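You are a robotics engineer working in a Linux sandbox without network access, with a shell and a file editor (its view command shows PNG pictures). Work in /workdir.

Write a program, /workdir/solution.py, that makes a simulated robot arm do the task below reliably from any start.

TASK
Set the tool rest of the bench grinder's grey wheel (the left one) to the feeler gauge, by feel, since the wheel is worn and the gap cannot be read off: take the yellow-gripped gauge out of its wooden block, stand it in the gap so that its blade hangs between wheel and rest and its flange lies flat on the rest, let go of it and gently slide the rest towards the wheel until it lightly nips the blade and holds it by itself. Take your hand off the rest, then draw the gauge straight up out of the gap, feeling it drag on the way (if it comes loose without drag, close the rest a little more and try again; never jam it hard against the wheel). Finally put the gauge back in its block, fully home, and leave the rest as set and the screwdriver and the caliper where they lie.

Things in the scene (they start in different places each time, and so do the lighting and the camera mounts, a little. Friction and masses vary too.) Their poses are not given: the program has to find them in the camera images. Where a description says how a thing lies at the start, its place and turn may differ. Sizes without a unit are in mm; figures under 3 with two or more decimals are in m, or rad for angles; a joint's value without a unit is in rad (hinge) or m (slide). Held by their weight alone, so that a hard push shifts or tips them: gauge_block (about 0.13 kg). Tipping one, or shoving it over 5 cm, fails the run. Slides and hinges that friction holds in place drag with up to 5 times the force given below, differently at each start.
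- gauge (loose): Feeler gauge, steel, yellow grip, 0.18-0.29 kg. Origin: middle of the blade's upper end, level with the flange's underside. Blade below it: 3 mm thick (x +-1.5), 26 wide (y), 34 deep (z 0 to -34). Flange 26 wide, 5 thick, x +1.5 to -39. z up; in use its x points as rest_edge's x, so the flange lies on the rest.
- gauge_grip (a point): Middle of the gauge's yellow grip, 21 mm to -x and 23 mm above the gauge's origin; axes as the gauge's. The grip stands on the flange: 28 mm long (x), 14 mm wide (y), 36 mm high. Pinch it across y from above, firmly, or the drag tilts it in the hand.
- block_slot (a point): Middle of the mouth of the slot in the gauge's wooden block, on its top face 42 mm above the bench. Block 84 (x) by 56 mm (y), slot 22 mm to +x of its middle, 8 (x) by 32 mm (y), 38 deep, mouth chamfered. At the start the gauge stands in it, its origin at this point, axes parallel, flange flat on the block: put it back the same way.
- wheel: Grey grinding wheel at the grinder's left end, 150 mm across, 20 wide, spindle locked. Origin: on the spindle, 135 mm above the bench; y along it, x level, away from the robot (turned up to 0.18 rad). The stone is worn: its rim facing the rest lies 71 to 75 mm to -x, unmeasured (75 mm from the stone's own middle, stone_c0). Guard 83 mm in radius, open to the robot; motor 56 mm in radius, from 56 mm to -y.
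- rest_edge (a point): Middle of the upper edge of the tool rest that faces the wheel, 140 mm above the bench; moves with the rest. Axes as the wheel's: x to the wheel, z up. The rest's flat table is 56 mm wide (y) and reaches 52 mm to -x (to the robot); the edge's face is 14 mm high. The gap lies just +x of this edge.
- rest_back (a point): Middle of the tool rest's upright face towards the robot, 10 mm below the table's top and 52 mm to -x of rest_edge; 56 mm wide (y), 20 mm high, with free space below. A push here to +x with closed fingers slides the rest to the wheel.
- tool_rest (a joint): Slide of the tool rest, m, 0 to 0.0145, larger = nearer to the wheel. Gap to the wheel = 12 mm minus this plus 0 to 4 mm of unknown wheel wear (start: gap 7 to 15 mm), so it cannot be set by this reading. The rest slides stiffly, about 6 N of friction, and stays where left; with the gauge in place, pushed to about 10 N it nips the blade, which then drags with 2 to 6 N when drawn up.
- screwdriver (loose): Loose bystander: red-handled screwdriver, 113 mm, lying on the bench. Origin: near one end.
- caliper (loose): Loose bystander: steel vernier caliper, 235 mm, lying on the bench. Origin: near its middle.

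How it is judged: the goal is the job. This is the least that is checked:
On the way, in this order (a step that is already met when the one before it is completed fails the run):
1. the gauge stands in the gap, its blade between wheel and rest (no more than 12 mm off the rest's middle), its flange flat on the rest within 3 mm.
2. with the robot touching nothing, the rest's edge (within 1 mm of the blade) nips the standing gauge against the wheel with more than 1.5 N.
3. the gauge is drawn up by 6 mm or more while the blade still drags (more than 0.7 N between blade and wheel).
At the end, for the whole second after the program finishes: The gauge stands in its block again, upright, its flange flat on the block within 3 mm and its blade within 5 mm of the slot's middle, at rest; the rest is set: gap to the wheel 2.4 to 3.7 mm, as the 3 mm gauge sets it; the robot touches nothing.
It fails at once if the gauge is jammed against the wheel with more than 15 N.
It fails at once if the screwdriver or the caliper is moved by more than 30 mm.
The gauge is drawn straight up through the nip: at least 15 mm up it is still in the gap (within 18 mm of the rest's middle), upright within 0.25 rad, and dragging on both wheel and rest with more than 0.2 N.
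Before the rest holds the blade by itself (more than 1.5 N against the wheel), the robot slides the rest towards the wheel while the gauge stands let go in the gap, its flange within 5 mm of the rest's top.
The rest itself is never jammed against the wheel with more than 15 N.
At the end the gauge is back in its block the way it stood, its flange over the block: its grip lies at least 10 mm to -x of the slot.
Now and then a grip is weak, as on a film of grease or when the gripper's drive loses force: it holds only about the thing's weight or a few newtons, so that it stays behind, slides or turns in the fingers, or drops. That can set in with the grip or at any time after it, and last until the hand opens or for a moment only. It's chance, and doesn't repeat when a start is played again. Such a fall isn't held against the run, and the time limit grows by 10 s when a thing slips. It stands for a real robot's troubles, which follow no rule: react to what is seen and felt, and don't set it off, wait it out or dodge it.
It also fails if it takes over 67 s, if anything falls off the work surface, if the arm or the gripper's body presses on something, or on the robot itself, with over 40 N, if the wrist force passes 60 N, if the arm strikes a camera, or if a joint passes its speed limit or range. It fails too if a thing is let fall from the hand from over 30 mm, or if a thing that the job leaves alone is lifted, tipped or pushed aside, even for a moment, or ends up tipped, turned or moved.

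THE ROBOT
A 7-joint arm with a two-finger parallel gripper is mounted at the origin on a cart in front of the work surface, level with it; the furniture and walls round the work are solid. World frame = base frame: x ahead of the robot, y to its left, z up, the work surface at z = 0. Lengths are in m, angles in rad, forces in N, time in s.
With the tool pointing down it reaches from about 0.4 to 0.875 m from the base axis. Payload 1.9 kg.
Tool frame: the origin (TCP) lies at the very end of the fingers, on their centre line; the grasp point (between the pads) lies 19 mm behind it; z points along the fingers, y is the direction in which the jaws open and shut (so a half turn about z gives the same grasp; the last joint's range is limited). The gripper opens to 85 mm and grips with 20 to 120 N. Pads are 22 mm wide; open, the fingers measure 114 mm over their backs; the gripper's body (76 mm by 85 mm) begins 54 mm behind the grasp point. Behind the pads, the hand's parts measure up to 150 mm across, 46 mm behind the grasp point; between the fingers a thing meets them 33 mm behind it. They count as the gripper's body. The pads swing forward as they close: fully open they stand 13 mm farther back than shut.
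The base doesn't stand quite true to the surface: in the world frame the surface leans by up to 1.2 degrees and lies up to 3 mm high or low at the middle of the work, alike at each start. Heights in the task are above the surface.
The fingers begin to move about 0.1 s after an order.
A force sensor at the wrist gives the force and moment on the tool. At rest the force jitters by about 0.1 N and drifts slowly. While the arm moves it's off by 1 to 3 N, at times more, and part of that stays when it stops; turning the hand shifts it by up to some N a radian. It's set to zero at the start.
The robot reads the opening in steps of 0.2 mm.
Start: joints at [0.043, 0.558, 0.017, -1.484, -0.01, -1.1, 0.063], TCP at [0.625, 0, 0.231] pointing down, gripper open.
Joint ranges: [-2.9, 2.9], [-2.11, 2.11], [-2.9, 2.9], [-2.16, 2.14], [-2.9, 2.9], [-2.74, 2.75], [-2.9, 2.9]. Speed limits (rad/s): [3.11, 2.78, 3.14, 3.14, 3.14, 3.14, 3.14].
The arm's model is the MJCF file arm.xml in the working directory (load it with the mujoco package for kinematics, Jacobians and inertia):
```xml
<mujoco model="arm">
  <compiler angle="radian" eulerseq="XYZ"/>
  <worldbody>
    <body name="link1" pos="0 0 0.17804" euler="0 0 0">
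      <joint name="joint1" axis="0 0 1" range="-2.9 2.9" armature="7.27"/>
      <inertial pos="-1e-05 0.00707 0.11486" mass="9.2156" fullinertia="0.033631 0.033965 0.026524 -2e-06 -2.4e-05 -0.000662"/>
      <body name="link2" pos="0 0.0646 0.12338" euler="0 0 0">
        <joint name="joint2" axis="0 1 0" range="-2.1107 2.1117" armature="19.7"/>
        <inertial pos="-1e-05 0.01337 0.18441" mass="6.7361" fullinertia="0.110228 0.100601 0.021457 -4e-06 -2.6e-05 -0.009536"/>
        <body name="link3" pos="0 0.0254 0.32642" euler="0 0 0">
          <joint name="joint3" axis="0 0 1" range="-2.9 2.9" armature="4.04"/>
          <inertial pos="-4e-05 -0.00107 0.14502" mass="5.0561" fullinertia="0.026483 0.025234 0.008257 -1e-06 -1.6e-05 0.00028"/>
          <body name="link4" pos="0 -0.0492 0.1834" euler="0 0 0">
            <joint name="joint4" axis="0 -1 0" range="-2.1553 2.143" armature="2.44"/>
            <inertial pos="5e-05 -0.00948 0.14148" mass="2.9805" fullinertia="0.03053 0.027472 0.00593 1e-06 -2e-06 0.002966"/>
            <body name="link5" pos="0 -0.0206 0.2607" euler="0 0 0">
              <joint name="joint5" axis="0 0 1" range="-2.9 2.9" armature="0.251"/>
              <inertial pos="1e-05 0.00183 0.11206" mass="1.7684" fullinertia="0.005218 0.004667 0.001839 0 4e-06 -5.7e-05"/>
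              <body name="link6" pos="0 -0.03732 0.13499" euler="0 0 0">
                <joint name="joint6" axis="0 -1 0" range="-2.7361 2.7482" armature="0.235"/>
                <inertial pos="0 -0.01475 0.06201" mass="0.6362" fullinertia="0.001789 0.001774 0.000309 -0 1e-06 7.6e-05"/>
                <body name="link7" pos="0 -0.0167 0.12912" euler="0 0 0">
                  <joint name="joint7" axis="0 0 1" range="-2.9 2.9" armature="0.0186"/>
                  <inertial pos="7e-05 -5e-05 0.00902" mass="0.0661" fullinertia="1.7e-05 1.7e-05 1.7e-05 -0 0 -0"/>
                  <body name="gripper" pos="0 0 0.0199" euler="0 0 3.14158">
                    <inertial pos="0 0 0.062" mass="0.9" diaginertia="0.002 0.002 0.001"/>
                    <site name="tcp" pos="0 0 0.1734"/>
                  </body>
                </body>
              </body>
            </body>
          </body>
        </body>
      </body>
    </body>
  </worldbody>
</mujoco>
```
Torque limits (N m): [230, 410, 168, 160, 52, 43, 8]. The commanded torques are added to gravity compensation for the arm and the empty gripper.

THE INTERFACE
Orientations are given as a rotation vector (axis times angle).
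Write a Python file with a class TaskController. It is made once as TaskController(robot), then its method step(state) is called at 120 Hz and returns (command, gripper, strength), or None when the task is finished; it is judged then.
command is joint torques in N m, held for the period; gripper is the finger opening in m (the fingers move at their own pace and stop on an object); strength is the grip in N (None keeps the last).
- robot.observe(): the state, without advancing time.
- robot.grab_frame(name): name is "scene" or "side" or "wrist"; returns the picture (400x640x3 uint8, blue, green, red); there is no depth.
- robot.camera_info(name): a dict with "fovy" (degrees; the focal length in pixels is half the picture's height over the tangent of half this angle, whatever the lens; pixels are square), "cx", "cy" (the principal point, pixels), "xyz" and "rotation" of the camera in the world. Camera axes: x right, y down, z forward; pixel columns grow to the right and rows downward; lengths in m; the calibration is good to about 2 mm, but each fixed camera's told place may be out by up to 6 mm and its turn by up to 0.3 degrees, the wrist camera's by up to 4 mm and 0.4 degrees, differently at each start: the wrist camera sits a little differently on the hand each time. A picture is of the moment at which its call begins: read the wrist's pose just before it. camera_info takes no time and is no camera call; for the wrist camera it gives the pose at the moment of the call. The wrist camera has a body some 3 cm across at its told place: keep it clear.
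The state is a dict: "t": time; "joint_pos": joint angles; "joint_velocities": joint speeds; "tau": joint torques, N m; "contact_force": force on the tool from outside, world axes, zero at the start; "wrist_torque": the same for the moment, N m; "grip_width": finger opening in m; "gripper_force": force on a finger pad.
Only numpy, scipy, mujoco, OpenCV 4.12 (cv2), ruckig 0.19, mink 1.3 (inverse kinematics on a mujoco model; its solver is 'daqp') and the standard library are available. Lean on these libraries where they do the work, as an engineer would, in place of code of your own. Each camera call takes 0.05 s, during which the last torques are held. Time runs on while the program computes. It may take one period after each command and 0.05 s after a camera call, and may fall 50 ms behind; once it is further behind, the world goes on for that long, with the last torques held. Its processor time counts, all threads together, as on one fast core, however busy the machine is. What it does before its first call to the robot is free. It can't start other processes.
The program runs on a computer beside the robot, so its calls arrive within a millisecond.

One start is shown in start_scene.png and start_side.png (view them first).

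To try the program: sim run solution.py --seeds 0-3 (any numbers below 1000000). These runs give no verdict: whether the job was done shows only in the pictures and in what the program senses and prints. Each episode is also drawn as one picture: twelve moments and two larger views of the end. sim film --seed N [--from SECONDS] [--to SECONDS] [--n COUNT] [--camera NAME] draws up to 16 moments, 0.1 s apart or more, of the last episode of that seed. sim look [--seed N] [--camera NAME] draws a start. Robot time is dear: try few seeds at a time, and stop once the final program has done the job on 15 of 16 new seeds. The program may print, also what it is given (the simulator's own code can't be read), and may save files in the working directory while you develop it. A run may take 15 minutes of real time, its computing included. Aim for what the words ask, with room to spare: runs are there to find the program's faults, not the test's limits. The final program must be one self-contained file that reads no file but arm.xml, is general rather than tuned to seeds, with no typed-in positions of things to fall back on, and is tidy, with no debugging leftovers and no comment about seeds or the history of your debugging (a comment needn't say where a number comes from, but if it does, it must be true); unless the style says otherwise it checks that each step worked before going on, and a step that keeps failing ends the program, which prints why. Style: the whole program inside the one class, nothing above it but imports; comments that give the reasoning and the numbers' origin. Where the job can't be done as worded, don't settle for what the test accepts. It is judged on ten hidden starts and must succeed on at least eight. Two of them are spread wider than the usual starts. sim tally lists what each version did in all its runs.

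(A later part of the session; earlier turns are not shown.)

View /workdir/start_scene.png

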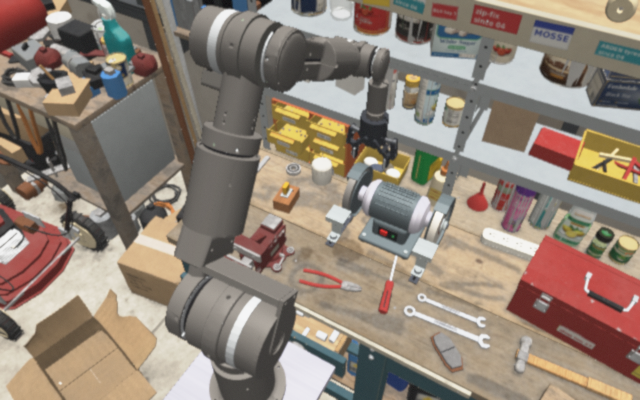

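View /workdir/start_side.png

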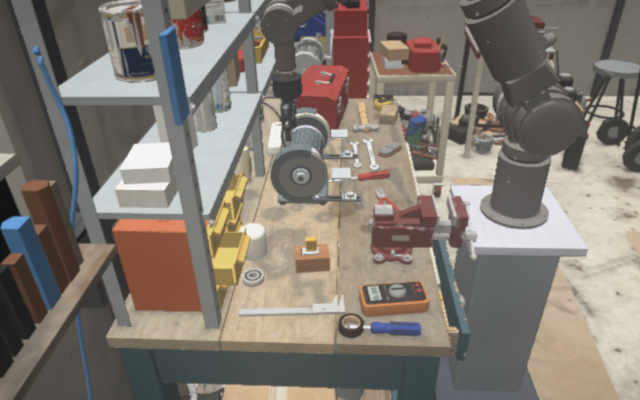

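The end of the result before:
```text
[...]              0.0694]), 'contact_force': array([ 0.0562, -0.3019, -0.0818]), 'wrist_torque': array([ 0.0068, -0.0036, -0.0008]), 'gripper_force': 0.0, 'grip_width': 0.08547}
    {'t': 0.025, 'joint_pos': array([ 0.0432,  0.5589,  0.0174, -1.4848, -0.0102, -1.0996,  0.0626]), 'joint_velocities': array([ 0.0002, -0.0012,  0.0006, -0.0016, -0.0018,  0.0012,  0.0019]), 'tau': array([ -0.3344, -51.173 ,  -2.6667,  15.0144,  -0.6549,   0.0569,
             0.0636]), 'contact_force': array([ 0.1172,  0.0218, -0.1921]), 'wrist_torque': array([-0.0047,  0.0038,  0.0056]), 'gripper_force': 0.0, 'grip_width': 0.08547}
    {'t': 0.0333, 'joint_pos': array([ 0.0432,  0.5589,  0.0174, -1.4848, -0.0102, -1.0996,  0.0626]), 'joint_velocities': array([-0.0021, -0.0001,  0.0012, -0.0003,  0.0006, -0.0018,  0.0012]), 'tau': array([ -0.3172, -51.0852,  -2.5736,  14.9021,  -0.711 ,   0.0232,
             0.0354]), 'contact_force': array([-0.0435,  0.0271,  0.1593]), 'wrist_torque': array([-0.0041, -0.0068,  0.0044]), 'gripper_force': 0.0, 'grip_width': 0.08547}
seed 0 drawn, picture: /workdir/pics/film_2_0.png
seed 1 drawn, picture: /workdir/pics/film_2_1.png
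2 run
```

```bash
cd /workdir; mkdir -p data; cat > p1.py <<'E'
import numpy as np, mujoco, cv2, mink, pickle, time, os
from ruckig import Ruckig, InputParameter, Trajectory
from scipy.spatial.transform import Rotation as Rot
np.set_printoptions(precision=4,suppress=True,linewidth=150)
class TaskController:
    DT=1/120
    def __init__(s,robot):
        s.robot=robot
        s.m=mujoco.MjModel.from_xml_path('arm.xml');s.d=mujoco.MjData(s.m)
        s.cfg=mink.Configuration(s.m)
        s.task=mink.FrameTask('tcp','site',1.0,0.5)
        s.post=mink.PostureTask(s.m,cost=np.array([0,0,1e-2,0,0,0,0]))
        s.st=robot.observe()
        s.qr=s.st['joint_pos'].copy();s.vr=np.zeros(7);s.cfg.update(s.qr);s.post.set_target(s.qr)
        s.p,s.R=s.fk(s.qr);s.I=np.zeros(7);s.open=0.085
        s.log=[];s.shots=[]
        s.job=s.run()
    def fk(s,q):
        s.d.qpos[:]=q;mujoco.mj_kinematics(s.m,s.d)
        return s.d.site_xpos[0].copy(),s.d.site_xmat[0].reshape(3,3).copy()
    def down(s,yaw,tilt=0): return Rot.from_euler('ZYX',[yaw,tilt,np.pi]).as_matrix()
    def move(s,p,R,T):
        p0,R0=s.p.copy(),s.R.copy();w=Rot.from_matrix(R@R0.T).as_rotvec();n=int(T/s.DT)
        for i in range(1,n+1):
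            u=i/n;u=u**3*(10-15*u+6*u*u)
            s.p=p0+u*(np.array(p)-p0);s.R=Rot.from_rotvec(u*w).as_matrix()@R0
            yield
    def wait(s,T):
        for i in range(int(T/s.DT)): yield
    def shot(s):
        yield from s.wait(0.3)
        st=s.robot.observe();c=s.robot.camera_info('wrist');im=s.robot.grab_frame('wrist')
        p,R=s.fk(st['joint_pos'])
        print(R.T@(c['xyz']-p),Rot.from_matrix(R.T@Rot.from_rotvec(c['rotation']).as_matrix()).as_rotvec(),p-s.p,st['contact_force'])
        s.shots.append(dict(im=im,c=c,p=p,R=R,st=st))
        yield
    def run(s):
        yield from s.move([0.53,0.12,0.32],s.down(0),1.2)
        yield from s.shot()
        yield from s.move([0.50,0.02,0.22],s.down(0),1.2)
        yield from s.shot()
        yield from s.move([0.50,0.02,0.20],s.down(0,-0.45),1.2)
        yield from s.shot()
        yield from s.move([0.54,0.24,0.22],s.down(0.3),1.2)
        yield from s.move([0.54,0.24,0.15],s.down(0.3),0.8)
        yield from s.shot()
        s.open=0
        yield from s.wait(1)
        yield from s.shot()
        yield from s.move([0.55,0.24,0.15],s.down(0.3),3)
        yield from s.move([0.55,0.24,0.18],s.down(0.3),2)
        yield from s.wait(0.5)
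        pickle.dump((s.log,s.shots),open('data/p1_%d.pkl'%(abs(s.robot.camera_info('side')['xyz'][0])*1e4),'wb'))
    def step(s,st):
        s.st=st;t0=time.process_time()
        try: next(s.job)
        except StopIteration: return None
        s.task.set_target(mink.SE3.from_rotation_and_translation(mink.SO3.from_matrix(s.R),s.p))
        for _ in range(2):
            s.cfg.integrate_inplace(mink.solve_ik(s.cfg,[s.task,s.post],s.DT,'daqp',damping=1e-6),s.DT)
        qr=s.cfg.q.copy();vr=(qr-s.qr)/s.DT;ar=(vr-s.vr)/s.DT;s.qr,s.vr=qr,vr
        q,v=st['joint_pos'],st['joint_velocities']
        s.d.qpos[:]=q;mujoco.mj_forward(s.m,s.d);M=np.zeros((7,7))
        for i in range(7): mujoco.mj_mulM(s.m,s.d,M[i],np.eye(7)[i])
        w=30
        e=qr-q;s.I+=e*s.DT*6
        tau=M@(ar+w*w*(e+s.I)+1.6*w*(vr-v))
        s.log.append(dict(st,qr=qr,vr=vr,cmd=tau,pr=s.p.copy(),p=s.d.site_xpos[0].copy(),cpu=time.process_time()-t0,ff=M@ar))
        return tau,s.open,None
E
sim run p1.py --seeds 0; ls data; python -c "import matplotlib; print(matplotlib.__version__)"; python -c "import mujoco;print(mujoco.__version__)"
```

```text
seed 0: ran (15.27 s, 0.08 s of it while the program computed)
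  peaks (forces smoothed over 0.04 s; joint_speed as a share of its limit): {'wrist_N': 19.62, 'joint_speed': 0.93}
  printed:
    [ 0.0774 -0.0238 -0.1422] [-0.2409 -0.242   1.5571] [-0.0002  0.0003 -0.0001] [-0.1424 -0.0735 -0.0518]
    [ 0.0774 -0.0238 -0.1422] [-0.241  -0.242   1.5571] [-0.0001  0.0006 -0.0002] [-0.0696  0.1027 -0.2269]
    [ 0.0774 -0.0238 -0.1422] [-0.2409 -0.242   1.5571] [ 0.0006 -0.      0.0001] [-0.1673 -0.0425 -0.0211]
    [ 0.0774 -0.0238 -0.1422] [-0.241  -0.242   1.5571] [-0.0005  0.001  -0.0002] [-0.7907  0.397   0.1482]
    [ 0.0774 -0.0238 -0.1422] [-0.2409 -0.242   1.5571] [ 0.0003 -0.0003 -0.    ] [-0.5384  0.0208 -0.0098]
seed 0 drawn, picture: /workdir/pics/film_3_0.png
1 run
p1_4515.pkl
3.10.0
Traceback (most recent call last):
  File "<string>", line 1, in <module>
    import matplotlib; print(matplotlib.__version__)
    ^^^^^^^^^^^^^^^^^
ModuleNotFoundError: No module named 'matplotlib'
```

```bash
cd /workdir; cat > plot.py <<'E'
import numpy as np, cv2
C=[(0,0,255),(0,160,0),(255,0,0),(0,160,200),(200,0,200),(200,160,0),(0,0,0)]
def plot(t,panels,fn='m.png',W=1500,H=220):
    out=[]
    for name,y in panels:
        y=np.array(y,float).reshape(len(t),-1);im=np.full((H,W,3),255,np.uint8)
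        lo,hi=np.nanmin(y),np.nanmax(y);hi+=1e-9
        X=lambda a:60+(a-t[0])/(t[-1]-t[0])*(W-70);Y=lambda a:H-18-(a-lo)/(hi-lo)*(H-30)
        for v in np.linspace(lo,hi,5):
            cv2.line(im,(60,int(Y(v))),(W,int(Y(v))),(225,)*3);cv2.putText(im,'%.4g'%v,(0,int(Y(v))+4),0,.4,(0,0,0))
        for v in np.linspace(t[0],t[-1],16):
            cv2.line(im,(int(X(v)),0),(int(X(v)),H),(225,)*3);cv2.putText(im,'%.2f'%v,(int(X(v))-15,H-3),0,.4,(0,0,0))
        for k in range(y.shape[1]): cv2.polylines(im,[np.c_[X(t),Y(y[:,k])].astype(np.int32)],False,C[k%7],1)
        cv2.putText(im,name,(70,14),0,.5,(0,0,0));out.append(im)
    cv2.imwrite(fn,np.vstack(out))
E
python -c "
import pickle,numpy as np,cv2
from plot import plot
L,S=pickle.load(open('data/p1_4515.pkl','rb'))
g=lambda k:np.array([l[k] for l in L])
plot(g('t'),[('perr',1e3*(g('p')-g('pr'))),('qerr',g('joint_pos')-g('qr')),('v',g('joint_velocities')),('cmd',g('cmd')-g('ff')),('F',g('contact_force')),('w',g('grip_width')),('cpu',g('cpu'))])
im=[s['im'] for s in S]+[S[0]['im']*0]
cv2.imwrite('n.png',np.vstack([np.hstack(im[2*i:2*i+2]) for i in range(3)]))"
```

View /workdir/m.png

View /workdir/n.png

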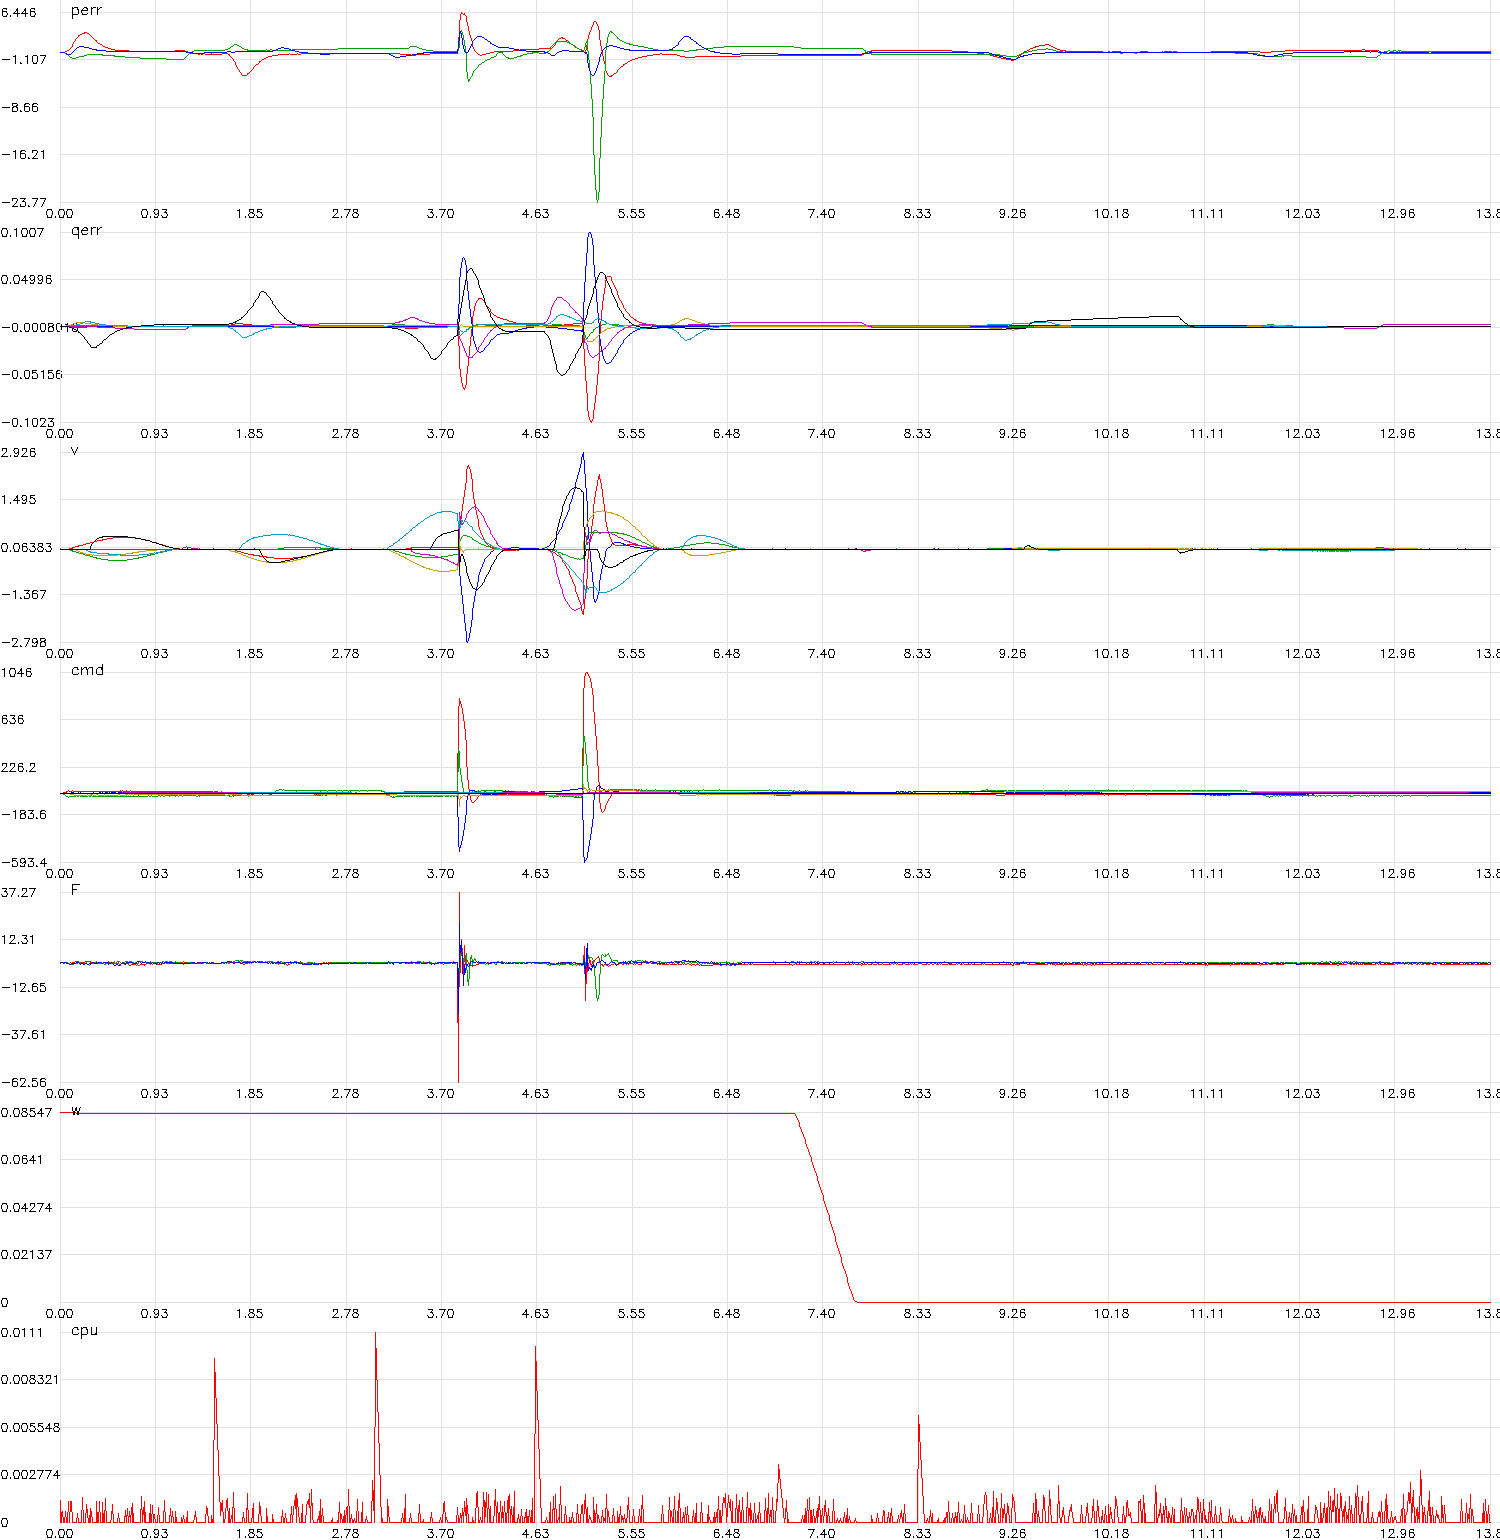

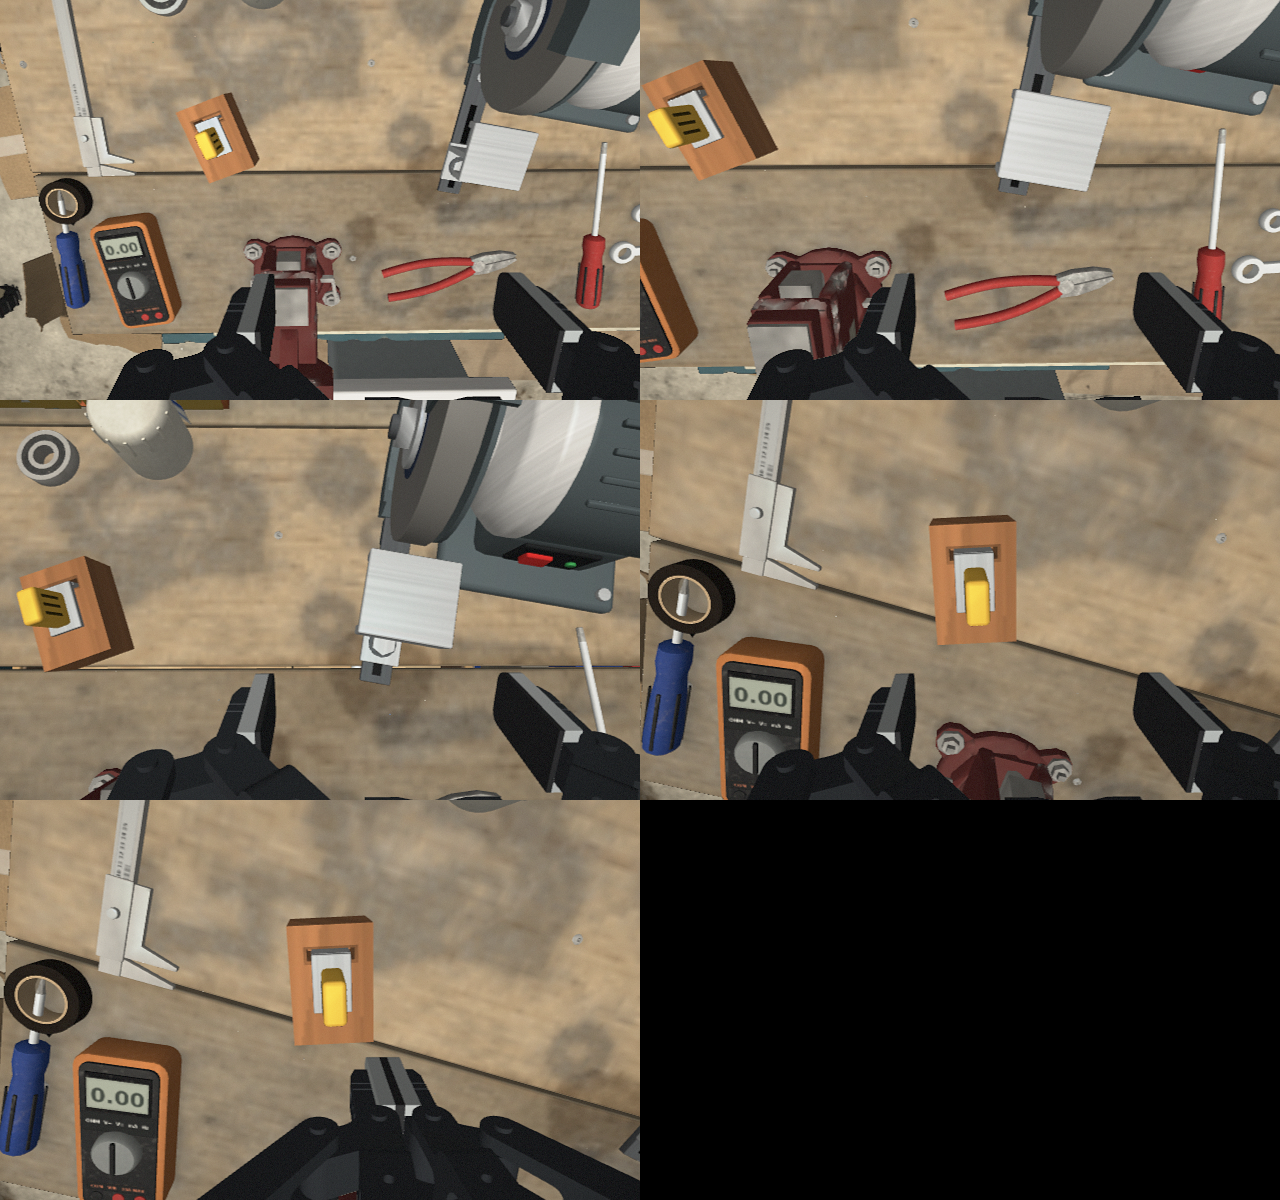

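```bash
cd /workdir; python -c "
import pickle,numpy as np,cv2,mujoco
from scipy.signal import savgol_filter as sg
from plot import plot
np.set_printoptions(precision=4,suppress=True,linewidth=150)
L,S=pickle.load(open('data/p1_4515.pkl','rb'))
g=lambda k:np.array([l[k] for l in L])
t=g('t');q=g('joint_pos');print(q.min(0),q.max(0))
v=sg(q,15,3,deriv=1,delta=1/120,axis=0);a=sg(q,15,3,deriv=2,delta=1/120,axis=0)
m=mujoco.MjModel.from_xml_path('arm.xml');m.opt.gravity[:]=0;m.jnt_limited[:]=0;d=mujoco.MjData(m);T=[]
for i in range(len(t)):
    d.qpos[:]=q[i];d.qvel[:]=v[i];d.qacc[:]=a[i];mujoco.mj_inverse(m,d);T.append(d.qfrc_inverse.copy())
f=sg(g('cmd'),15,1,axis=0)-np.array(T)
ok=~(((t>3.8)&(t<4.5))|((t>5)&(t<5.6)))
for j in range(7):
    k=ok&(abs(v[:,j])>0.01);A=np.c_[np.sign(v[k,j]),v[k,j],np.ones(k.sum())];x=np.linalg.lstsq(A,f[k,j])[0];print(j,x,np.std(A@x-f[k,j]))
k=(t>7.9)&(t<8.3);print(q[k].std(0)*1e3, np.unique(q[k,1])[:5])
k=t>5.8
plot(t[k],[('perr',1e3*(g('p')-g('pr'))[k]),('qerr',(q-g('qr'))[k,:4]),('qerr',(q-g('qr'))[k,4:]),('cmd',g('cmd')[k,:4]),('cmd',g('cmd')[k,4:]),('F',g('contact_force')[k]),('tau',(g('tau')-g('tau')[-1])[k]),('M',g('wrist_torque')[k])],H=190)
for si,r0,r1,c0,c1 in [(2,15,40,200,370),(0,165,182,140,430),(1,158,175,130,640)]:
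    im=S[si]['im'][r0:r1,c0:c1].astype(float).sum(2);w=np.clip(np.median(im,0)*.8-im,0,None);y=(w*np.arange(r0,r1)[:,None]).sum(0)/(w.sum(0)+1e-9);print(y[::20])
im=cv2.imread('pics/look_10.png')[24:44,200:560].astype(float).sum(2);w=np.clip(np.median(im,0)*.8-im,0,None);y=(w*np.arange(24,44)[:,None]).sum(0)/(w.sum(0)+1e-9);print(y[::20])
z=lambda im,x,y,w,h,k:cv2.resize(im[y:y+h,x:x+w],None,fx=k,fy=k,interpolation=cv2.INTER_CUBIC)
cv2.imwrite('n.png',np.vstack([np.hstack([z(S[4]['im'],260,100,160,160,5),z(S[4]['im'],320,230,160,160,5)]),np.hstack([z(S[1]['im'],330,50,160,160,5),z(S[1]['im'],470,240,160,160,5)])]))
"
```

View /workdir/m.png

View /workdir/n.png

```text
[ 0.0432  0.2358 -0.3733 -2.1556 -0.208  -1.2116 -0.0741] [ 0.4643  0.6031  0.1181 -1.4848  0.2197 -0.2504  0.3467]
0 [13.8202 14.8463 -0.0944] 0.5606838324665164
1 [21.5119 22.4085  0.1911] 1.077673145600488
2 [ 5.4277 11.6612  5.4277] 0.446281972293821
3 [13.7618  9.7073  0.0103] 0.20272401011367
4 [ 4.15    1.7895 -0.0736] 0.7368751641456376
5 [ 1.9624  0.9634 -0.0174] 0.04593170953366459
6 [0.5488 0.2737 0.0073] 0.08953784579906536
[0.003  0.0033 0.0033 0.0026 0.0065 0.0029 0.0028] [0.5892 0.5892 0.5892 0.5892 0.5892]
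[26.0176 26.0721 26.1049 26.1812 26.1841 26.5971 26.7737 27.0304 26.973 ]
[172.8748 172.8919 172.7531 172.5209   0.     172.7857 171.9918 171.8384 171.8086 171.7088 171.4378 171.3679 170.9809 170.8694 170.6591]
[166.9241 166.742  166.4767 166.4293 166.3593 166.2808 166.2405 166.2431 166.0958 166.0064 165.9529 165.8796   0.       0.       0.       0.
   0.     165.2239 165.1421 164.9321 164.9192 164.8812 164.7346 164.7333 164.7348 164.4268]
[31.492  31.5228 31.4734 31.3979 31.5272 31.5164 31.5691 31.5552 31.6015 31.6867 31.629  31.6253 31.6467 31.6976 31.705  31.7427 31.9001 31.8852]
```

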